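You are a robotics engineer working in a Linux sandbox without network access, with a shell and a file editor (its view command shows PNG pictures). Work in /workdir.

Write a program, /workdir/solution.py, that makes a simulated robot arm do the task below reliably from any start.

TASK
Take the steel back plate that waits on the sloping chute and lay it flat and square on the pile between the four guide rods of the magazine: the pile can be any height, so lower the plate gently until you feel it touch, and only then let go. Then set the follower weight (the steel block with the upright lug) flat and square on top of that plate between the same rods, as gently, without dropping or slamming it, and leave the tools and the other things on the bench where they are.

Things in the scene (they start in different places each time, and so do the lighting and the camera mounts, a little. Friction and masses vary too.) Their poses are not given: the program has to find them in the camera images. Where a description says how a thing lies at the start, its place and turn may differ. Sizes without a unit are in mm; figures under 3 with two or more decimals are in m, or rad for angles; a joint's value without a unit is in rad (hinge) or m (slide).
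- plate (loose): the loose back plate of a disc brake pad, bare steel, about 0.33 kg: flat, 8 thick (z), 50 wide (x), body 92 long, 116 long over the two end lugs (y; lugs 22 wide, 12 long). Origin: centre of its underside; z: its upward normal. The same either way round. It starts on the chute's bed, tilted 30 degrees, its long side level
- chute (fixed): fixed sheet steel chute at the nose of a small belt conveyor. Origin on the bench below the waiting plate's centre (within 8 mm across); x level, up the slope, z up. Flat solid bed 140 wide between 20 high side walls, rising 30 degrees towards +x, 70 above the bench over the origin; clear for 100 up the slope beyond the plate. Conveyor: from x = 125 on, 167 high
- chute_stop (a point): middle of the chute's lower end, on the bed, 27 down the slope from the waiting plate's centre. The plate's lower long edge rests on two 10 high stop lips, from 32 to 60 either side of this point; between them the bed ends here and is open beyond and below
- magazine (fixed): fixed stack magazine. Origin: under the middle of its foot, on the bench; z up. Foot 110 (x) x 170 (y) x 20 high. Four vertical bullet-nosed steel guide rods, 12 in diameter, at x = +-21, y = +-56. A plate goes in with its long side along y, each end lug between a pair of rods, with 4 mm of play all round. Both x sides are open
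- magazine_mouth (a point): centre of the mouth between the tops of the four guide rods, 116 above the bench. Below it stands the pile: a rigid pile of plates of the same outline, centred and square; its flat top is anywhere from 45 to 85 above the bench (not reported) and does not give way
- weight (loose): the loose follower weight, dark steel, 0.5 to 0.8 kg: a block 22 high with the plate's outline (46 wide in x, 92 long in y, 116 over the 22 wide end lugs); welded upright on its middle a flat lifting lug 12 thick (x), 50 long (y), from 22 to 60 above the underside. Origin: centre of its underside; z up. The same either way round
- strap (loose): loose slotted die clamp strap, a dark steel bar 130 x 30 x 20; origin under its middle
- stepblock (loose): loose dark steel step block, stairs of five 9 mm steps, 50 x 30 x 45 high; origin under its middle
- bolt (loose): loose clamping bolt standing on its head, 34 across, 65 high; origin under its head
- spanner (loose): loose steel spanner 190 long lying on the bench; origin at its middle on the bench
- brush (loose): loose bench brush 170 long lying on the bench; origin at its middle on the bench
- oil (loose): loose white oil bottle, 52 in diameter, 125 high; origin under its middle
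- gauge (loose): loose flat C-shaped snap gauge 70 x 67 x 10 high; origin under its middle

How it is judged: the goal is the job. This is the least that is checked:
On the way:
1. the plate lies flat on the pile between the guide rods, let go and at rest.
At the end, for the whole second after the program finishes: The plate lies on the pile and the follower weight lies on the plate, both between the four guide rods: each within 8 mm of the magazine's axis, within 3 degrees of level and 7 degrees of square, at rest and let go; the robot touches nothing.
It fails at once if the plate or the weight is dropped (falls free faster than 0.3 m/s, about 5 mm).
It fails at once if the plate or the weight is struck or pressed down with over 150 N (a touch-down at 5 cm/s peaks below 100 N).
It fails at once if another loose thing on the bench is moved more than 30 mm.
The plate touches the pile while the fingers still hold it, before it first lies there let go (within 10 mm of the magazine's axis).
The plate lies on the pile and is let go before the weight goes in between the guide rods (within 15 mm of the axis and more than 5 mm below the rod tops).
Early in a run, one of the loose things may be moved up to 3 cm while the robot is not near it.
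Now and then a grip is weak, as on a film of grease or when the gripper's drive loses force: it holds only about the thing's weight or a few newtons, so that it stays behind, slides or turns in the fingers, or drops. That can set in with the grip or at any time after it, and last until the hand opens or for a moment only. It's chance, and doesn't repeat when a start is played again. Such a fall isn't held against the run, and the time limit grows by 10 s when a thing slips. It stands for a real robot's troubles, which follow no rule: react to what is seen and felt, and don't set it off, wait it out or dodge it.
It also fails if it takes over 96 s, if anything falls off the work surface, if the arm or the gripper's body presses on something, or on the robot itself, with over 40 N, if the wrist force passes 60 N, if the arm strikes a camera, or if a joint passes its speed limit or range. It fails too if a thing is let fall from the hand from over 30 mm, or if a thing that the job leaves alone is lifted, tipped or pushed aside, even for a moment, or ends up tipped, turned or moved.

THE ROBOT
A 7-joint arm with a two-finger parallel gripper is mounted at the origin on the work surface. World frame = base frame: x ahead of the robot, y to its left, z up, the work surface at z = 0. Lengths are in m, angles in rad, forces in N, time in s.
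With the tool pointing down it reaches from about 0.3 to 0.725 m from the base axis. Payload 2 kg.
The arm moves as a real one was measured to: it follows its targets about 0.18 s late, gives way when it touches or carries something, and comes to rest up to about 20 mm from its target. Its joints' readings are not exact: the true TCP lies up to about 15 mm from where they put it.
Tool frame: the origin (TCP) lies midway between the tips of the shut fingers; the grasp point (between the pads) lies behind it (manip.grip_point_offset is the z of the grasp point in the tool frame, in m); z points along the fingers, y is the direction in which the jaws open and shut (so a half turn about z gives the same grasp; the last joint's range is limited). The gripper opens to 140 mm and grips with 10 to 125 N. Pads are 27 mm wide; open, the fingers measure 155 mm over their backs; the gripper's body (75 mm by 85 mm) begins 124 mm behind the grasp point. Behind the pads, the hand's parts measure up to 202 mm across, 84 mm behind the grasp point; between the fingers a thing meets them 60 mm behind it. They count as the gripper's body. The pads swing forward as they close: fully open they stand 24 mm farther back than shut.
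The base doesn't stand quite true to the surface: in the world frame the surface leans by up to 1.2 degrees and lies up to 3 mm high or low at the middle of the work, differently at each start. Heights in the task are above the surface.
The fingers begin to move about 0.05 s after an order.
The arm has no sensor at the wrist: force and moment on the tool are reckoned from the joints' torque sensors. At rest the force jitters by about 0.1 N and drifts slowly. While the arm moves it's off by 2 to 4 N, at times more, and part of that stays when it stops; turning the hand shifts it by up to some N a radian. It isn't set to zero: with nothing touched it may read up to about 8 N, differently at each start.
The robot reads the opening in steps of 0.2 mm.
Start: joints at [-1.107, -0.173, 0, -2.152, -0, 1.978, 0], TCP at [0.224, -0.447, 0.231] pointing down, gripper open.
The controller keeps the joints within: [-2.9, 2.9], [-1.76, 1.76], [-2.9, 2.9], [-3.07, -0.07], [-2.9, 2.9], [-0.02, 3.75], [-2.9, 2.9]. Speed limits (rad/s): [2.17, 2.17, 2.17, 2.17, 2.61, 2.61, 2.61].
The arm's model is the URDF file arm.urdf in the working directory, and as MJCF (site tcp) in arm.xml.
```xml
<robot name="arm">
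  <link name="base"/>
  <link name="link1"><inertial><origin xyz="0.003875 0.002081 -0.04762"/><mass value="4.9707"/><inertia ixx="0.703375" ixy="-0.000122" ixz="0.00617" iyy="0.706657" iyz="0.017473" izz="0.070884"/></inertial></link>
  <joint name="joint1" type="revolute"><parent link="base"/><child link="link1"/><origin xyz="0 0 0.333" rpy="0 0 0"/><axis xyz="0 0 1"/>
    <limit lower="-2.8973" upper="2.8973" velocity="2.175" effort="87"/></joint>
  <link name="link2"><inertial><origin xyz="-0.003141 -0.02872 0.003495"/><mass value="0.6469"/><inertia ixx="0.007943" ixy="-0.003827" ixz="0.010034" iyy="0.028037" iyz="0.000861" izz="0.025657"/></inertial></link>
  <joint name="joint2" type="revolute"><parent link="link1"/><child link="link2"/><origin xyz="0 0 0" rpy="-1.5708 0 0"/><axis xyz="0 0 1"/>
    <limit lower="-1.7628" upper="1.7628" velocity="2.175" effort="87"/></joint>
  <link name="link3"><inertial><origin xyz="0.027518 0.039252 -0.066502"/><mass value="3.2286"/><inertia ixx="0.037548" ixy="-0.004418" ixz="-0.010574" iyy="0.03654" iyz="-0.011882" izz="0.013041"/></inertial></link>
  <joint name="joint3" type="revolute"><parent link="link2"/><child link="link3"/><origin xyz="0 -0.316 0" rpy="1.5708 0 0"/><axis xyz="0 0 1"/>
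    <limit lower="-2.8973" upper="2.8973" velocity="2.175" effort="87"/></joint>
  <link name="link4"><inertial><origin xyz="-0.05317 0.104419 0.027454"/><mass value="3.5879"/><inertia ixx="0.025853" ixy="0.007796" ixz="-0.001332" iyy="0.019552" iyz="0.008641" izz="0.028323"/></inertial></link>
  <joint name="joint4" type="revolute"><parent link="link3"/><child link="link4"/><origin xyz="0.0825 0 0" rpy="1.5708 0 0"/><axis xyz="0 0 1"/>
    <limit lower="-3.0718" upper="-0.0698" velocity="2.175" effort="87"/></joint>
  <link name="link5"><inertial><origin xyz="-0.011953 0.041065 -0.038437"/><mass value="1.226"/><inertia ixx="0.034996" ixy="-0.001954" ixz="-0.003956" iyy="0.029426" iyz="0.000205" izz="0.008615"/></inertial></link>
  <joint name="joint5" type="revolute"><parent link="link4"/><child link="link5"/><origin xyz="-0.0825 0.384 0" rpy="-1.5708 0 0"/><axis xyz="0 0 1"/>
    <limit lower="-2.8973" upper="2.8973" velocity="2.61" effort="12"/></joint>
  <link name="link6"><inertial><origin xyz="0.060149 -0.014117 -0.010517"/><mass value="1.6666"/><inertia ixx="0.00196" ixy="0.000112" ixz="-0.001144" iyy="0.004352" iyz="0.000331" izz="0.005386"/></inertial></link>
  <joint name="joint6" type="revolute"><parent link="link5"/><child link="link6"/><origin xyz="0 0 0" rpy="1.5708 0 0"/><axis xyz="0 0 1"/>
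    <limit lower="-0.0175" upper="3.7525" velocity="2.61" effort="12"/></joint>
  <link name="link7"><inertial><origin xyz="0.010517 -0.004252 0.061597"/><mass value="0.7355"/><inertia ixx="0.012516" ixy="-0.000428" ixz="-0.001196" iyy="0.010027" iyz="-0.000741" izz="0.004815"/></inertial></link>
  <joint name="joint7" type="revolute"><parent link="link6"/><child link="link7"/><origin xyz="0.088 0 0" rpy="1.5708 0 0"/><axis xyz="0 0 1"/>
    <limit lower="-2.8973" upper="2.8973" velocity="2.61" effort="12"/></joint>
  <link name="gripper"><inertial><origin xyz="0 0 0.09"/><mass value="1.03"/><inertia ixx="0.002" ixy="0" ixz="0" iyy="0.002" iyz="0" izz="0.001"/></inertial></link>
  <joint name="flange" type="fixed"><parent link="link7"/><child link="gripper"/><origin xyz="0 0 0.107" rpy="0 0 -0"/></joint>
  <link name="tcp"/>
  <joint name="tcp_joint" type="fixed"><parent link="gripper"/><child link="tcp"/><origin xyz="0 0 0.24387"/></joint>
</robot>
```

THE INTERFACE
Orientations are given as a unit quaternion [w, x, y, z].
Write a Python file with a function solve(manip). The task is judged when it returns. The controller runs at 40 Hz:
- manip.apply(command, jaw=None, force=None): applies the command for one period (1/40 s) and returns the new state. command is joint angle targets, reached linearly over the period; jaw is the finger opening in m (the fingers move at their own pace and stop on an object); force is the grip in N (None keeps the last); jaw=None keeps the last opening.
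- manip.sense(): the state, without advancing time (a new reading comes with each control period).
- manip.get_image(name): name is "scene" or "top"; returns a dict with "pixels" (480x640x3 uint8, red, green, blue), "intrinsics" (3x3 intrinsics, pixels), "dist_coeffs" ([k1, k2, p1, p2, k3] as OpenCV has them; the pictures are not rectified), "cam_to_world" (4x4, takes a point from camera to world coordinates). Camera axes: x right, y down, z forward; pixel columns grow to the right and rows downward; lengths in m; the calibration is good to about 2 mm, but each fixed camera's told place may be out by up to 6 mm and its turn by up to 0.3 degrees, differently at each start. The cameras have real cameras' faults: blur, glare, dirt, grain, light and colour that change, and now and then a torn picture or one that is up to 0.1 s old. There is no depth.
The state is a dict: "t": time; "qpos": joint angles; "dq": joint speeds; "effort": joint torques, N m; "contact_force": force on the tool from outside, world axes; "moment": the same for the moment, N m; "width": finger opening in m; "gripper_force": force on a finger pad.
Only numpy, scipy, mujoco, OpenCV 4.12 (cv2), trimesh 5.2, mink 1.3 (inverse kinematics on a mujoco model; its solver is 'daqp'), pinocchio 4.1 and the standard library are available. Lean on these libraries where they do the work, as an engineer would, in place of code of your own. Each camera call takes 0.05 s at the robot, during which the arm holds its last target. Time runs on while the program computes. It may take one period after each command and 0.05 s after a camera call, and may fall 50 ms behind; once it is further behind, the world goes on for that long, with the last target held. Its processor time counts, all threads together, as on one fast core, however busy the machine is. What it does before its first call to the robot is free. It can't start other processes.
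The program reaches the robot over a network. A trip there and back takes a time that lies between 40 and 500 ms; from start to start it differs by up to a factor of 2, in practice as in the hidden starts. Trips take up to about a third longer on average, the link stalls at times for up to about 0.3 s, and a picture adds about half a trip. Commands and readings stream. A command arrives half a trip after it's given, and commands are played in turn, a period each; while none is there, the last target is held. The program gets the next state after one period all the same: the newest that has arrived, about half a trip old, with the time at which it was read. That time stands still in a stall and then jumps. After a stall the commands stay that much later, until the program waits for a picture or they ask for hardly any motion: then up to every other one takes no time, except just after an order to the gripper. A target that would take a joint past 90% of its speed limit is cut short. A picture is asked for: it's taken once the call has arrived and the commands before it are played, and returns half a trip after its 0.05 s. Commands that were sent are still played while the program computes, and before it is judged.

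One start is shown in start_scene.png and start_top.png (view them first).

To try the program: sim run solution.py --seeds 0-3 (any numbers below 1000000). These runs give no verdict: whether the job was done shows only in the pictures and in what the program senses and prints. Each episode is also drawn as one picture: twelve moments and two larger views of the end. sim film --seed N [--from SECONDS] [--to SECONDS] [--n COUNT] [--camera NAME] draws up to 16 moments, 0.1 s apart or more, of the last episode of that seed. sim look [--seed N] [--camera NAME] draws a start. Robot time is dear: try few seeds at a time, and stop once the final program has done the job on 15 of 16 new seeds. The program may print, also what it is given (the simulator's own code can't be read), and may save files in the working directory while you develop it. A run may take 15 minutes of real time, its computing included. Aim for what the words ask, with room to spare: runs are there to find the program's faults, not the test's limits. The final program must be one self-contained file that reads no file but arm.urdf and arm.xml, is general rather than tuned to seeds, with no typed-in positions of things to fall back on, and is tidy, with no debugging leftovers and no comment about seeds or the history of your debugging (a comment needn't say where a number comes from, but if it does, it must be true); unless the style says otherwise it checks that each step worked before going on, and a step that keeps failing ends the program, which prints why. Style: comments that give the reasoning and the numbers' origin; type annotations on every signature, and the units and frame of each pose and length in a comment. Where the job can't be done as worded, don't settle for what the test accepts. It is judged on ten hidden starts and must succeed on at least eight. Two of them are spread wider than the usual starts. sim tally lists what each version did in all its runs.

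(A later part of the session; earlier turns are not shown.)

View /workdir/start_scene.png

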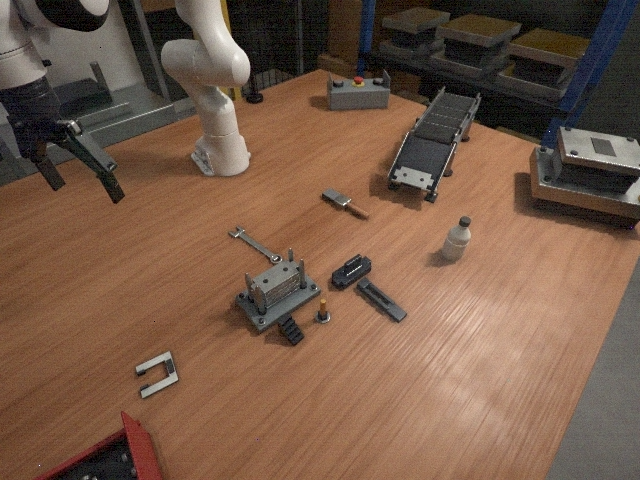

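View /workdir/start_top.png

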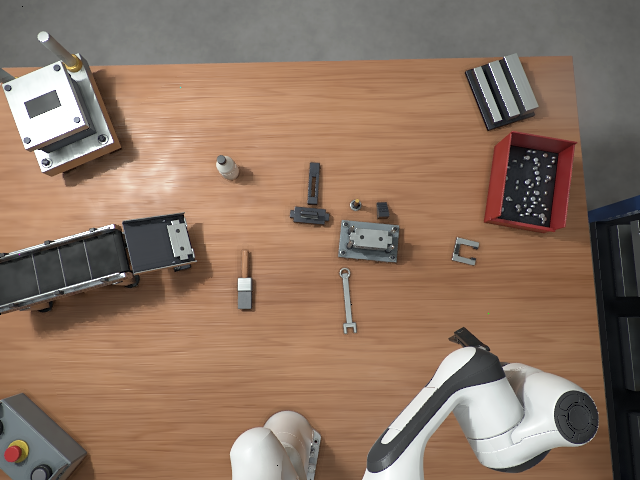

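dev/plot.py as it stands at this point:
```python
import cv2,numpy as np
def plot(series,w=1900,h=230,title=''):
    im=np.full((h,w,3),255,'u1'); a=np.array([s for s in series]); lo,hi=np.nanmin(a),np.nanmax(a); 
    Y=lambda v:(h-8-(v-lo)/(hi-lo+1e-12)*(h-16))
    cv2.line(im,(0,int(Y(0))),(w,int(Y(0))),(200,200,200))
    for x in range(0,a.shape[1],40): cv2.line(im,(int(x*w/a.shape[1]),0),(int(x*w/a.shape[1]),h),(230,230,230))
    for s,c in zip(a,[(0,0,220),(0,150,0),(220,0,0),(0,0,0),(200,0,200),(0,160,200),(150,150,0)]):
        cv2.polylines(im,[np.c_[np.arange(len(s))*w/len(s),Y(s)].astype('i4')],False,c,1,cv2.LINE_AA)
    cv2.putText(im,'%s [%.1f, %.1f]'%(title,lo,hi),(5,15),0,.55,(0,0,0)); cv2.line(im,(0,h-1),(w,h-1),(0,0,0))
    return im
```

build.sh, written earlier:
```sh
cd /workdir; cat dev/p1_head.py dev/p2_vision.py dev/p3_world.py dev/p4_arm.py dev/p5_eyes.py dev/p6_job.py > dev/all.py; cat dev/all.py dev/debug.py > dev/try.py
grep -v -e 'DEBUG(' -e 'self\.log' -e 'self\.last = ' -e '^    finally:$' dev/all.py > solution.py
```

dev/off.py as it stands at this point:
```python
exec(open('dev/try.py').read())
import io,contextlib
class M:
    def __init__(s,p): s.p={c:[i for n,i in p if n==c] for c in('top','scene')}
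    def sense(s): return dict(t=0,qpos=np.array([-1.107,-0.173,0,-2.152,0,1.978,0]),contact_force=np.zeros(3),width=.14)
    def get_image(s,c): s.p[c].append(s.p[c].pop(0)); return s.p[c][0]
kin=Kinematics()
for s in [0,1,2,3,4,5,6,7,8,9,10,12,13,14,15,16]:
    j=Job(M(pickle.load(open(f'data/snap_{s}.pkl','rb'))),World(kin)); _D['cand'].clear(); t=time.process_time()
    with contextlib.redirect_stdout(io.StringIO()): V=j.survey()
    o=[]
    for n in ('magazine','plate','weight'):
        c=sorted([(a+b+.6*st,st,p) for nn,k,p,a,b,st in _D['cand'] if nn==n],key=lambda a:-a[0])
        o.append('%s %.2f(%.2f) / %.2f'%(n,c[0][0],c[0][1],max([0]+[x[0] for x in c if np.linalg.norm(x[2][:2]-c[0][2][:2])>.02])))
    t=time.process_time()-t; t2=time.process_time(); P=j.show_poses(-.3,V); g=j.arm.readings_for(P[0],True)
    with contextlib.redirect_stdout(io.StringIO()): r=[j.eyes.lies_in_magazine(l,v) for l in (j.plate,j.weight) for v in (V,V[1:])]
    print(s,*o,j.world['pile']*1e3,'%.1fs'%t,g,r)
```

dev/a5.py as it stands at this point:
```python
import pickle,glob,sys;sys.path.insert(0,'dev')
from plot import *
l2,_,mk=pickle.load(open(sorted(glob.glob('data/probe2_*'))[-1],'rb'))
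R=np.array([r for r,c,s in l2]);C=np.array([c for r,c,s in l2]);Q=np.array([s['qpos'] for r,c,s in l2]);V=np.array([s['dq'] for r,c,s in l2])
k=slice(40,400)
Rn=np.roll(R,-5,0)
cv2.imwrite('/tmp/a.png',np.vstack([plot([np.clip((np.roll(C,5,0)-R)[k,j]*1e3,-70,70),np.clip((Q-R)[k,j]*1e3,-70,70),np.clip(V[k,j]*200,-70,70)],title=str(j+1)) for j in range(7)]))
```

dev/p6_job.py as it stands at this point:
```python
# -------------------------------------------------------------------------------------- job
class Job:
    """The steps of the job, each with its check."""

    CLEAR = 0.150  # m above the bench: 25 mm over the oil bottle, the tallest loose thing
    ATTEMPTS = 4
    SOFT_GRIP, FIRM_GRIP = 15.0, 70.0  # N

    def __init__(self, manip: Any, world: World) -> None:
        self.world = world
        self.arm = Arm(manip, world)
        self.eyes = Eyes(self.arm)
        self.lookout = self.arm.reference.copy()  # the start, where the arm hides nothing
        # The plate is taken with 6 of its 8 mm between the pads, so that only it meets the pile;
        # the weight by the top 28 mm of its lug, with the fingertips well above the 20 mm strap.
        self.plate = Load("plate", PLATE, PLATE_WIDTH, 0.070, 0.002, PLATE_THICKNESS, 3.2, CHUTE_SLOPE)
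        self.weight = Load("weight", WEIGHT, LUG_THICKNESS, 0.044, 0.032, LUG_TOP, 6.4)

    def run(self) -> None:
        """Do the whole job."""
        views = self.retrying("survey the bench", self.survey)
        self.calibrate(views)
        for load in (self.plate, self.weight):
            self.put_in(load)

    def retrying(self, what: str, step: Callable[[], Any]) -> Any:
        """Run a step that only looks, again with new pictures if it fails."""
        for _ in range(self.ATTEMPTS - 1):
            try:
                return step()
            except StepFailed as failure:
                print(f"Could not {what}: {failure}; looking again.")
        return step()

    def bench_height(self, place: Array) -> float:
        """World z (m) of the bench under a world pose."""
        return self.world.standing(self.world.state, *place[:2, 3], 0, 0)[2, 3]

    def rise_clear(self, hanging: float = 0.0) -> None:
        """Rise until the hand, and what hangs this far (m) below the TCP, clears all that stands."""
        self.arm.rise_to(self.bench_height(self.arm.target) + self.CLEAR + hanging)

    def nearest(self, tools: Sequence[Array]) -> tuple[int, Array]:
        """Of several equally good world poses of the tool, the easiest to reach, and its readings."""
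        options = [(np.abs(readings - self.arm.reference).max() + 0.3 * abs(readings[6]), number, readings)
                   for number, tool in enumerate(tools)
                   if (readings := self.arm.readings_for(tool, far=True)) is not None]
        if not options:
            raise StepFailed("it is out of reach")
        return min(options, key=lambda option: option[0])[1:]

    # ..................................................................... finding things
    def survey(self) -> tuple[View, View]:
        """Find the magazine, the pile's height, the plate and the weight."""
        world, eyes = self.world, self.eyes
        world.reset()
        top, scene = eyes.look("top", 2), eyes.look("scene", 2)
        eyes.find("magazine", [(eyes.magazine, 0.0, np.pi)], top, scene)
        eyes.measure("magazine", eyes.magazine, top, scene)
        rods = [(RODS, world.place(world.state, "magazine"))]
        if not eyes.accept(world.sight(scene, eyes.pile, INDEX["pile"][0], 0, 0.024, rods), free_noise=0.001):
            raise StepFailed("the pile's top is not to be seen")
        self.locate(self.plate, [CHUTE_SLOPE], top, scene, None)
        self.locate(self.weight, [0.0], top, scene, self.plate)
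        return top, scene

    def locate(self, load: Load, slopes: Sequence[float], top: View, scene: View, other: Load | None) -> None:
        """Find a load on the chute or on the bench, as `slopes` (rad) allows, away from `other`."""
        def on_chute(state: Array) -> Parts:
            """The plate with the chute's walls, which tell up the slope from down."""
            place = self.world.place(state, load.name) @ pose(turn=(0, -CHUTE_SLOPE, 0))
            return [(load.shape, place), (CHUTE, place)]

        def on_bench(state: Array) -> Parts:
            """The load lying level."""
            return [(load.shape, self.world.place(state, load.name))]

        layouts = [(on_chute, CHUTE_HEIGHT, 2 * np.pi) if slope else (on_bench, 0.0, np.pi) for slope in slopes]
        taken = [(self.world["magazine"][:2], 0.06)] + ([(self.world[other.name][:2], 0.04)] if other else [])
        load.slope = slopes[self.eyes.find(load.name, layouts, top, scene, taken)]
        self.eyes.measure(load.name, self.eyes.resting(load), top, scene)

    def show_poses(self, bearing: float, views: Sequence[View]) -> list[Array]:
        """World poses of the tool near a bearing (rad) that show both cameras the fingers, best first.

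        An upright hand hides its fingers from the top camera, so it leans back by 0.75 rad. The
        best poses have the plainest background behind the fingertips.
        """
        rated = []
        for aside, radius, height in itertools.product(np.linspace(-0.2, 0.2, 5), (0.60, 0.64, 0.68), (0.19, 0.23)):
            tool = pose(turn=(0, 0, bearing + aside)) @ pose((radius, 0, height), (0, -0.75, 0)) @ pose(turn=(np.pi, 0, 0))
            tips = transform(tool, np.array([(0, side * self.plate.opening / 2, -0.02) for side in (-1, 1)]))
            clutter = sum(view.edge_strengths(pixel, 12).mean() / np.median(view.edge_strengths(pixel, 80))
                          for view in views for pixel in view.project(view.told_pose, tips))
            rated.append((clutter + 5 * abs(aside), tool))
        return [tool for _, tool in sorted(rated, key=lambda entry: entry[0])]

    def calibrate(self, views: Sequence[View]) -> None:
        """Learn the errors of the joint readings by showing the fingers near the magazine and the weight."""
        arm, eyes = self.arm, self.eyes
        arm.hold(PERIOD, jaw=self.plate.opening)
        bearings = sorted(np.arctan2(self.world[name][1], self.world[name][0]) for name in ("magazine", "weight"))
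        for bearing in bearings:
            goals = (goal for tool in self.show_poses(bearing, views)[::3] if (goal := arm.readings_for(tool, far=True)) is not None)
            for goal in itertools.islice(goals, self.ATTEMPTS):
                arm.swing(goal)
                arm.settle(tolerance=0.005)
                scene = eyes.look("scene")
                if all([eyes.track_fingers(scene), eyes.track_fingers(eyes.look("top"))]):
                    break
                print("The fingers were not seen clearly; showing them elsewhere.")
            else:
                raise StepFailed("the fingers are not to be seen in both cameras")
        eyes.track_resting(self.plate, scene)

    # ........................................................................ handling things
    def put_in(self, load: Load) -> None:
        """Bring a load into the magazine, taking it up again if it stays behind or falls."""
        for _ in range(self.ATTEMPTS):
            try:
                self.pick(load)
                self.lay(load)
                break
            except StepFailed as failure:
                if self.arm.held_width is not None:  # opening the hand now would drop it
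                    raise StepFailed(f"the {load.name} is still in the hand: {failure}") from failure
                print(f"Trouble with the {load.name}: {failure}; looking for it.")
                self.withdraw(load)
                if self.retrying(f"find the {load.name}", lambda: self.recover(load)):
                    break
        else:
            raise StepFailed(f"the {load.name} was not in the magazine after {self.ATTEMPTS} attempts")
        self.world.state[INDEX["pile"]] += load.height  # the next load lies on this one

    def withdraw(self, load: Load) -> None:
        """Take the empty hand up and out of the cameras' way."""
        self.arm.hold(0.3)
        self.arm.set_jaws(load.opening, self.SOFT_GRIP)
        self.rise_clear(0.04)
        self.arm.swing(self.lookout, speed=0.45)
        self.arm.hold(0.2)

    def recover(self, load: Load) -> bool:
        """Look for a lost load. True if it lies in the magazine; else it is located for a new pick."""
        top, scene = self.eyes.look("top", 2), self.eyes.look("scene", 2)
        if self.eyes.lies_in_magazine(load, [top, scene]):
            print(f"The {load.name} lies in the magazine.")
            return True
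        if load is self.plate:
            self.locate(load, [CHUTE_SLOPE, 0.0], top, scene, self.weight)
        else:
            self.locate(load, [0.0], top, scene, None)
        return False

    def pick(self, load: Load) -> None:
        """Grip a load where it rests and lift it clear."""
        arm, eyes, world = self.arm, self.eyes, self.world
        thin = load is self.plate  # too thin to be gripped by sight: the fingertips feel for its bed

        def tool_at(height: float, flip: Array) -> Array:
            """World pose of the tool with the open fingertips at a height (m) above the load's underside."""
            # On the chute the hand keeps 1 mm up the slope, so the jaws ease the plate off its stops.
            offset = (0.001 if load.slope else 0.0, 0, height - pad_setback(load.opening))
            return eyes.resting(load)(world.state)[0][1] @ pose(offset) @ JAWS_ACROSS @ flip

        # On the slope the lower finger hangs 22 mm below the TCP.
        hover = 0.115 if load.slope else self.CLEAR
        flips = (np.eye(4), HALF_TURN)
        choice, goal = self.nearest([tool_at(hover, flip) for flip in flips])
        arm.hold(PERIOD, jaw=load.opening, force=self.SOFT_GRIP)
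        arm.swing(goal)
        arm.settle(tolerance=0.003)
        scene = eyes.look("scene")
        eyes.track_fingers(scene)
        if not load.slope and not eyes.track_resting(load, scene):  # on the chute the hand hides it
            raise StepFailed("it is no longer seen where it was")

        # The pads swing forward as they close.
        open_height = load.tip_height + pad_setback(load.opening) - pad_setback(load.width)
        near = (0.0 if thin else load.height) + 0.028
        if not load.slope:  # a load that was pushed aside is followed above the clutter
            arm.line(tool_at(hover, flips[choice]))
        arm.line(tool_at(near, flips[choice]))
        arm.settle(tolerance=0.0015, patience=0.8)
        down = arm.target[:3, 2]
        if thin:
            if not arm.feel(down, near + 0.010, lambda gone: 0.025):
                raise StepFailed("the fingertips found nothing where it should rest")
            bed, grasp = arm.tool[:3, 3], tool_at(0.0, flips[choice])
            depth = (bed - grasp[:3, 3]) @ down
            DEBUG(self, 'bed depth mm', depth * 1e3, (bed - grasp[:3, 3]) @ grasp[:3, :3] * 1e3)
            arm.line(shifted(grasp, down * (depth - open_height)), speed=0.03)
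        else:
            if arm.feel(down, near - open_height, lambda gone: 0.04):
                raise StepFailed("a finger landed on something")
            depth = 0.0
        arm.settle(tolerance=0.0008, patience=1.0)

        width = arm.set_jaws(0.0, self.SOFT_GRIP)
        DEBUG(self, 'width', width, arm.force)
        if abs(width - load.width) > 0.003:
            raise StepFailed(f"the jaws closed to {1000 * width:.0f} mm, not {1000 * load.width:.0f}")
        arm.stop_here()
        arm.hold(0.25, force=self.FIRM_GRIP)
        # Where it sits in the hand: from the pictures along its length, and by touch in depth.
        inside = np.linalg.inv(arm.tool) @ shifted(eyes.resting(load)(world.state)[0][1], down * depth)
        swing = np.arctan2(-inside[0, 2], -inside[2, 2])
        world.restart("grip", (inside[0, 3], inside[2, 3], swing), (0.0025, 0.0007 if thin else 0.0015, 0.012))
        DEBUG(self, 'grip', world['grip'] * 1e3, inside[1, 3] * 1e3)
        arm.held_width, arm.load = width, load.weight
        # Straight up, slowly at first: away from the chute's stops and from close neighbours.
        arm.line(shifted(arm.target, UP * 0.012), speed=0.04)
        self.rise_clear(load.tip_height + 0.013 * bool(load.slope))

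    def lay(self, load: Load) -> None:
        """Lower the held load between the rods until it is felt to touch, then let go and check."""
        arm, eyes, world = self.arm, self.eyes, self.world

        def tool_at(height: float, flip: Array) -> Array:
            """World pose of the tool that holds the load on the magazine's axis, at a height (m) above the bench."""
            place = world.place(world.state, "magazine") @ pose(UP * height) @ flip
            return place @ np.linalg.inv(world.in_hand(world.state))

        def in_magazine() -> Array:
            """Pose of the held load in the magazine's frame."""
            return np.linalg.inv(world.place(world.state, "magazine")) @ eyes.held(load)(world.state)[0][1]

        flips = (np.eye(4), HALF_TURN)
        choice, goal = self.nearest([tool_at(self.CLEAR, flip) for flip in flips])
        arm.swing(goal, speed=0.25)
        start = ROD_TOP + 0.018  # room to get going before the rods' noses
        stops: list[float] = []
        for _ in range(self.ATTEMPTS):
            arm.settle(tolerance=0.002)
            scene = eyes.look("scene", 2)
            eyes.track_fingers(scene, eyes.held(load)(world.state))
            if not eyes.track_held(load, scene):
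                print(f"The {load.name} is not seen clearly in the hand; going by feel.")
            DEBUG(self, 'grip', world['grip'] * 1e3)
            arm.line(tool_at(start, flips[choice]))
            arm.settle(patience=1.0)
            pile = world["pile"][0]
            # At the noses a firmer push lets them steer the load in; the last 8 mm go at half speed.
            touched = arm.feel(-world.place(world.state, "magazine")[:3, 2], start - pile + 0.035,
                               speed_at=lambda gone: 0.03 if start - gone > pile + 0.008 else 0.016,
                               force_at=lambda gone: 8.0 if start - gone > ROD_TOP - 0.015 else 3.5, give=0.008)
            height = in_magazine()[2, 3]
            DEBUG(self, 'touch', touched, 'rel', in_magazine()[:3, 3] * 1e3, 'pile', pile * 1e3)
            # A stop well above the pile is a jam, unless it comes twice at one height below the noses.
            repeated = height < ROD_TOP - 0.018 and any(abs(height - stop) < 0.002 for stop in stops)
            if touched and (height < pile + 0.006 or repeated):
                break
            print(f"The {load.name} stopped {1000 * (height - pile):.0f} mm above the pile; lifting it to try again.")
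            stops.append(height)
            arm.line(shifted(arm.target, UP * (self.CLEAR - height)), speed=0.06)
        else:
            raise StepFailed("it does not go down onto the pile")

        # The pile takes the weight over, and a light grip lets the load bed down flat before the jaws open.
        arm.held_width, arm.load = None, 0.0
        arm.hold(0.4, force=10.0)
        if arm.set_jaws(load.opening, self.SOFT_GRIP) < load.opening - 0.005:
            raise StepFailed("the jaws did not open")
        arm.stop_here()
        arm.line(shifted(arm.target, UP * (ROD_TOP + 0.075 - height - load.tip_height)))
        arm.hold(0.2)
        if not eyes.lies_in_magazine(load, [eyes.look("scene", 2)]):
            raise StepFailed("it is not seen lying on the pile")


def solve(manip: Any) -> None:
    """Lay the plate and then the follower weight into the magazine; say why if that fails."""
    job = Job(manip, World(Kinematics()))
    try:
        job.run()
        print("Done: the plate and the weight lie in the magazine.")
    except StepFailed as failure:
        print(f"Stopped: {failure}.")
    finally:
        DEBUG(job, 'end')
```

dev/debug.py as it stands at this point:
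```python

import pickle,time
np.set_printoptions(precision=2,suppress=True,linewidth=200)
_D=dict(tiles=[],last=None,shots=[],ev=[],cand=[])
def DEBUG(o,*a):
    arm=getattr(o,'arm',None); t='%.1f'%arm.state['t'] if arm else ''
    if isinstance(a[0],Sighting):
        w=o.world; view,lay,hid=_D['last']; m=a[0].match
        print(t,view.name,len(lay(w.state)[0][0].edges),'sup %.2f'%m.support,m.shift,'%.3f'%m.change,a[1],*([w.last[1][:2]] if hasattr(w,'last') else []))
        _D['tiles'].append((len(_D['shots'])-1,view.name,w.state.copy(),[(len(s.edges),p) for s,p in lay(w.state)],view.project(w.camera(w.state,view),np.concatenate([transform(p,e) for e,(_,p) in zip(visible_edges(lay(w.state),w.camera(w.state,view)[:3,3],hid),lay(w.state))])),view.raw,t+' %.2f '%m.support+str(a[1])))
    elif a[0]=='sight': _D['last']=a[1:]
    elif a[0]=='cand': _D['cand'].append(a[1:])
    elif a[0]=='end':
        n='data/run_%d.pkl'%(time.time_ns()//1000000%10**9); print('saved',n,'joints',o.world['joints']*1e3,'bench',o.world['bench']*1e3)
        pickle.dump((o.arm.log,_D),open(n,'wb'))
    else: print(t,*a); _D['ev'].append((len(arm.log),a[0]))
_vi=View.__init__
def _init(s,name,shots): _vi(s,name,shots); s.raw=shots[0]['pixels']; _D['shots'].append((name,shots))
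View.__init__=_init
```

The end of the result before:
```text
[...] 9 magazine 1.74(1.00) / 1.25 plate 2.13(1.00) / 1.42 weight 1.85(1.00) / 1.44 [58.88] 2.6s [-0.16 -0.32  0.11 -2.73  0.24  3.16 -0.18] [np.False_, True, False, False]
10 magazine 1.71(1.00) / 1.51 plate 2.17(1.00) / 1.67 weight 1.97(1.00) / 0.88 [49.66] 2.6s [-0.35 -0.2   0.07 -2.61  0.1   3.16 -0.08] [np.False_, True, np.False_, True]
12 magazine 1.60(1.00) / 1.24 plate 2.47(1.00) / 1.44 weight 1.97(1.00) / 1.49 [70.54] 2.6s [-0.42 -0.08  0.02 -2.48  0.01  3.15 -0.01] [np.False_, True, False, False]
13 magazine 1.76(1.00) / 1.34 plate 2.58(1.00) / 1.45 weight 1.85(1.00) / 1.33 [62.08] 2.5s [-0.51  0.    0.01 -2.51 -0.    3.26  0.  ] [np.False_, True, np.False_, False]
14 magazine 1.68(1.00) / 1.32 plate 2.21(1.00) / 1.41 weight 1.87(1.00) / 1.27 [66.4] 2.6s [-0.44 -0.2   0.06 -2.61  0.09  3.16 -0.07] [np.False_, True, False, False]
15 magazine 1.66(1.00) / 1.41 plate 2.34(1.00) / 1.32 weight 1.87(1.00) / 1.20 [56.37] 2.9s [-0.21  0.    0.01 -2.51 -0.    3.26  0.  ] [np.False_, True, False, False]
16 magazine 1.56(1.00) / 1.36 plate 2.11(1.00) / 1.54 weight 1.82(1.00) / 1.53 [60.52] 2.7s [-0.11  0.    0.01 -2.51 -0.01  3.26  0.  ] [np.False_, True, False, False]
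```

```bash
cd /workdir; sed -i 's/0, 0.024, rods), free_noise=0.001)/0, 0.024, rods), free_noise=1.0)/' dev/p6_job.py; sh dev/build.sh; sim run dev/try.py --seeds 3; cat > dev/show.py <<'E'
exec(open('dev/try.py').read())
import glob,sys,os
sys.path.insert(0,'dev'); from plot import plot
f=sys.argv[1] if len(sys.argv)>1 else max(glob.glob('data/run_*'),key=os.path.getmtime)
log,D=pickle.load(open(f,'rb')); T=[];h=34;z=4
for _,n,st,_,px,img,txt in D['tiles'][7:]:
    c=px.mean((0,1)).astype(int); a=cv2.getRectSubPix(img,(2*h+1,2*h+1),tuple(map(float,c)))
    a=cv2.resize(a[...,::-1],None,fx=z,fy=z,interpolation=cv2.INTER_CUBIC)
    for s in (px-c+h+.5)*z-.5:
        for t in (.25,.75): cv2.circle(a,tuple(np.rint(s[0]*t+s[1]*(1-t)).astype(int)),0,(0,255,0),2)
    cv2.putText(a,txt,(3,14),0,.5,(255,255,0),1); T.append(a)
while len(T)%6: T.append(T[0]*0)
A=np.vstack([np.hstack(T[i:i+6]) for i in range(0,len(T),6)]); W=A.shape[1]
kin=Kinematics(); P=np.array([kin.forward(s['qpos'])[:3,3] for r,c,s in log]);R=np.array([kin.forward(r)[:3,3] for r,c,s in log]);F=np.array([s['contact_force'] for r,c,s in log])
cv2.imwrite('/tmp/a.png',np.vstack([A,plot(np.clip((P-R).T*1e3,-6,6),W,160,'err'),plot(F.T,W,200,'F'),plot([P[:,2]*1e3,[s['width']*1e3 for r,c,s in log],[s['gripper_force'] for r,c,s in log]],W,160,'z,w,gf')]))
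E
python dev/show.py
```

View /tmp/a.png

```text
seed 3: stopped at 29.02 s: the program stopped with an error, or used up its computing time (29.02 s, 3.16 s of it while the program computed)
  peaks (forces smoothed over 0.04 s; joint_speed as a share of its limit): {'wrist_N': 13.22, 'joint_speed': 0.42}
  printed:
    Traceback (most recent call last):
      File "/workdir/dev/try.py", line 1235, in solve
        job.run()
        ~~~~~~~^^
      File "/workdir/dev/try.py", line 984, in run
        self.put_in(load)
        ~~~~~~~~~~~^^^^^^
      File "/workdir/dev/try.py", line 1082, in put_in
        self.lay(load)
        ~~~~~~~~^^^^^^
      File "/workdir/dev/try.py", line 1227, in lay
        if not eyes.lies_in_magazine(load, [eyes.look("scene", 2)]):
               ~~~~~~~~~~~~~~~~~~~~~^^^^^^^^^^^^^^^^^^^^^^^^^^^^^^^
      File "/workdir/dev/try.py", line 953, in lies_in_magazine
        DEBUG(self, sighting, 'inmag')
        ~~~~~^^^^^^^^^^^^^^^^^^^^^^^^^
      File "/workdir/dev/try.py", line 1250, in DEBUG
        _D['tiles'].append((len(_D['shots'])-1,view.name,w.state.copy(),[(len(s.edges),p) for s,p in lay(w.state)],view.project(w.camera(w.state,view),np.concatenate([transform(p,e) for e,(_,p) in zip(visible_edges(lay(w.state),w.camera(w.state,view)[:3,3],hid),lay(w.state))])),view.raw,t+' %.2f '%m.support+str(a[1])))
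                                                                                                                   ~~~~~~~~~~~~^^^^^^^^^^^^^^^^^^^^^^^^^^^^^^^^^^^^^^^^^^^^^^^^^^^^^^^^^^^^^^^^^^^^^^^^^^^^^^^^^^^^^^^^^^^^^^^^^^^^^^^^^^^^^^^^^^^^^^^^^^^^^^^^^^^^^^^^^^^^^^^^^^^^^^^
      File "/workdir/dev/try.py", line 269, in project
        return pixels.reshape(*points.shape[:-1], 2)
               ^^^^^^^^^^^^^^
    AttributeError: 'NoneType' object has no attribute 'reshape'
    
    During handling of the above exception, another exception occurred:
    
    Traceback (most recent call last):
      File "/workdir/dev/try.py", line 1240, in solve
        DEBUG(job, 'end')
        ~~~~~^^^^^^^^^^^^
      File "/workdir/dev/try.py", line 1255, in DEBUG
        pickle.dump((o.arm.log,_D),open(n,'wb'))
        ~~~~~~~~~~~^^^^^^^^^^^^^^^^^^^^^^^^^^^^^
    AttributeError: Can't get local object 'Eyes.lies_in_magazine.<locals>.<lambda>'
    0.8 top 80 sup 0.61 [0.   0.35] 0.000 True [10.43 10.14]
    0.8 scene 80 sup 0.46 [-0.23 -2.  ] 0.013 True [2.67 2.62]
    0.8 scene 40 sup 0.54 [ 0.12 -0.24] -0.010 True [1.07 3.95]
    0.8 top 76 sup 1.02 [0.47 0.  ] 0.011 True [10.94 10.96]
    0.8 scene 76 sup 0.93 [0.   1.35] 0.019 True [0.99 1.37]
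    0.8 top 104 sup 0.61 [-1.35  0.65] 0.000 True [10.54 10.4 ]
    0.8 scene 104 sup 0.54 [0.65 2.  ] 0.000 True [1.13 1.34]
    6.4 scene 44 sup 0.71 [0.65 0.53] 0.000 True [3.9  1.96]
    6.6 top 44 sup 0.76 [-0.35  2.82] 0.000 True [1.38 2.12]
    9.1 scene 44 sup 0.64 [-0.47 -0.12] 0.000 True [1.32 1.14]
    9.4 top 44 sup 0.57 [0.23 0.65] 0.000 True [0.82 0.79]
    9.4 track plate Match(shift=array([0.  , 0.35]), change=-0.009807684747175848, support=0.5906430797036304) Match(shift=array([0.  , 0.35]), change=-0.009807684747175848, support=0.5906430797036304)
    9.4 scene 76 sup 0.59 [0.   0.35] -0.010 True [0.59 0.61]
    11.7 scene 44 sup 0.56 [ 1.23 -1.23] 0.000 True [0.84 1.1 ]
    14.9 bed depth mm -0.5847038373638188 [-0.34 -0.29 -0.58]
    16.7 width 0.049044000000000004 [-0.41  1.08 -3.14]
    16.9 grip [-0.41  1.88 -1.41] 1.0867180509472052
    21.5 scene 44 sup 0.61 [ 3.23 -1.23] 0.000 True [1.55 0.9 ]
    21.5 track grip Match(shift=array([-0.58,  0.88]), change=-0.013328084349011744, support=0.3976268900482281) Match(shift=array([ 1.35, -2.7 ]), change=0.3100228315965775, support=0.386774588284353)
    21.5 scene 76 sup 0.40 [-0.58  0.88] -0.013 True [1.15 0.85]
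    21.5 grip [-1.84  2.05 -4.47]
    26.2 touch True rel [-1.01 -0.47 57.37] pile 57.46371677869101
    29.0 scene 76 sup 0.52 [1.12 0.  ] -0.010 inmag [1.15 0.85]
    saved data/run_220658024.pkl joints [ 2.11  1.9   1.52 -7.32 15.23 -6.35 -0.34] bench [-0.26  0.4  -8.88]
seed 3 drawn, picture: /workdir/pics/film_19_3.png
1 run
Traceback (most recent call last):
  File "/workdir/dev/show.py", line 5, in <module>
    log,D=pickle.load(open(f,'rb')); T=[];h=34;z=4
          ~~~~~~~~~~~^^^^^^^^^^^^^^
ModuleNotFoundError: No module named 'program'
```

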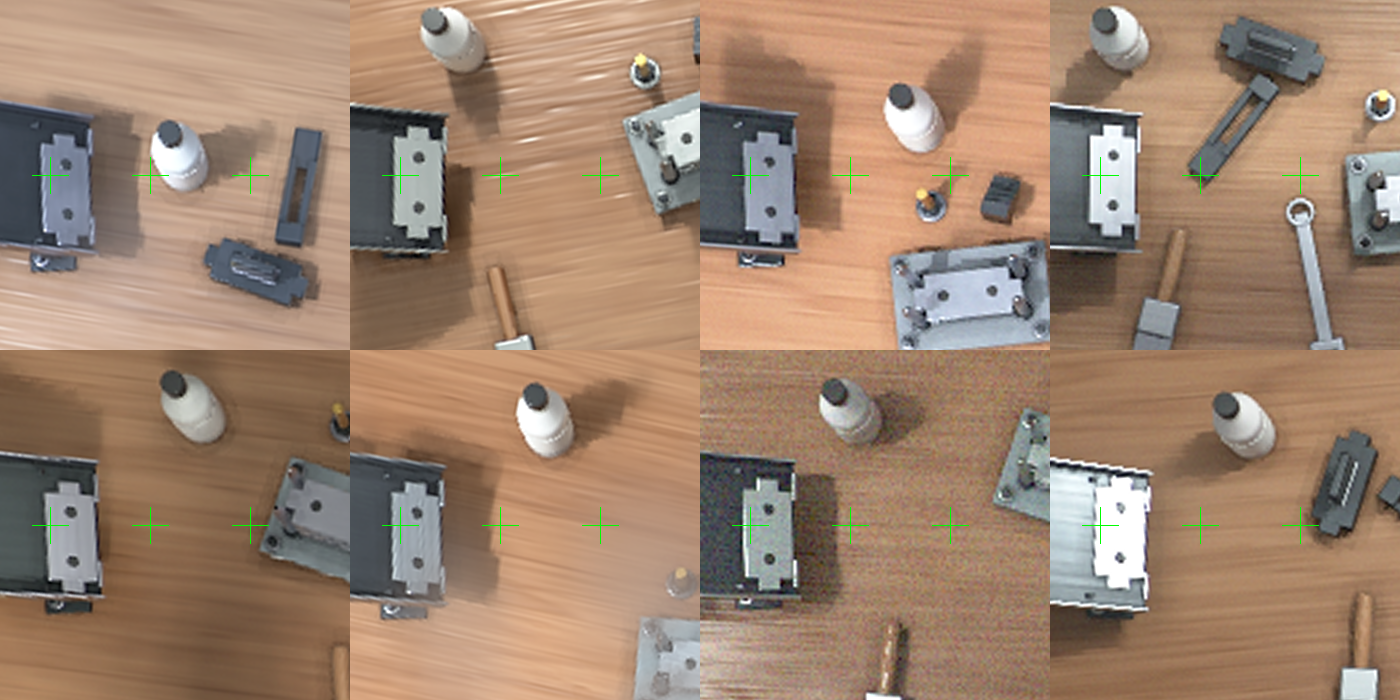

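```bash
cd /workdir; cat > dev/cov.py <<'E'
exec(open('dev/all.py').read()); DEBUG=lambda *a:0
np.set_printoptions(precision=2,suppress=True,linewidth=200)
kin=Kinematics(); p=pickle=__import__('pickle').load(open('data/snap_3.pkl','rb')); V=[View(n,[i]) for n,i in p[:2]]
q0=np.array([-.3,-0.173,0,-2.152,0,1.978,0])
def lean(r,b,z,back,side=0,y=0): return pose(turn=(0,0,b))@pose((r,0,z),(side,-back,0))@pose(turn=(0,0,y))@pose(turn=(np.pi,0,0))
def obs(w,f,vs):
    for v in vs:
        pr=lambda s:v.project(w.camera(s,v),f(s)); w.update(pr,pr(w.state),[.45,.45])
for name,D in dict(back=[(.75,0),(.75,0)],side=[(.75,0),(.3,-.6)],side2=[(.3,-.6),(.3,-.6)],side3=[(0,-.7),(0,-.7)],side4=[(.75,0),(0,-.7)],right=[(.3,.6),(.3,-.6)]).items():
  out=[]
  for m,wt in [((.55,-.3),(.55,-.05)),((.6,.05),(.55,-.25))]:
    w=World(kin); w.covariance[INDEX['joints'],INDEX['joints']]=.009**2
    for n,xy,h in(('magazine',m,0),('weight',wt,0),('plate',(.55,.3),.07)):
        w.restart(n,(*xy,0,h),(.03,.03,.2,.001)); obs(w,lambda s:w.place(s,n)[:3,3],V)
    def rel(q,n): return np.sqrt(w.spread(lambda s:w.tool(s,q)[:3,3]-w.place(s,n)[:3,3])[1].diagonal())*1e3
    for b,(bk,sd) in zip(sorted(np.arctan2(a[1],a[0]) for a in(m,wt)),D):
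        q=kin.solve(lean(.62,b,.2,bk,sd),q0); obs(w,lambda s:w.tool(s,q)[:3,3],V)
    q=kin.solve(pose((.55,.25,.17),(.52,0,0))@pose(turn=(np.pi,0,0)),q0); obs(w,lambda s:w.tool(s,q)[:3,3],V[1:]); out.append(rel(q,'plate'))
    q=kin.solve(pose((*m,.15),(0,0,1.57))@pose(turn=(np.pi,0,0)),q0); obs(w,lambda s:w.tool(s,q)[:3,3],V[1:]); out.append(rel(q,'magazine'))
  print(name,*out)
E
python dev/cov.py; python - <<'E'
s=open('/workdir/dev/debug.py').read()
s=s.replace("w=o.world; view,lay,hid=_D['last']; m=a[0].match","view,lay,hid,w=_D['last']; m=a[0].match").replace("_D['last']=a[1:]","_D['last']=(*a[1:],o)").replace("pickle.dump((o.arm.log,_D)","_D['last']=None; pickle.dump((o.arm.log,_D)")
open('/workdir/dev/debug.py','w').write(s)
E
```

```text
back [1.71 2.65 2.38] [1.75 1.44 2.57] [1.63 2.53 2.31] [1.69 2.35 2.1 ]
side [1.67 2.54 2.38] [1.71 1.43 2.49] [1.63 2.5  2.33] [1.65 2.15 1.95]
side2 [2.13 3.17 2.68] [1.73 1.5  2.53] [2.11 3.1  2.62] [1.76 2.44 2.21]
side3 [2.06 3.1  2.74] [1.75 1.52 2.61] [2.04 3.06 2.69] [1.76 2.4  2.29]
side4 [1.62 2.4  2.37] [1.65 1.42 2.47] [1.56 2.37 2.33] [1.59 2.1  1.92]
right [1.67 2.34 2.31] [1.66 1.39 2.39] [1.59 2.25 2.25] [1.62 1.96 1.89]
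```

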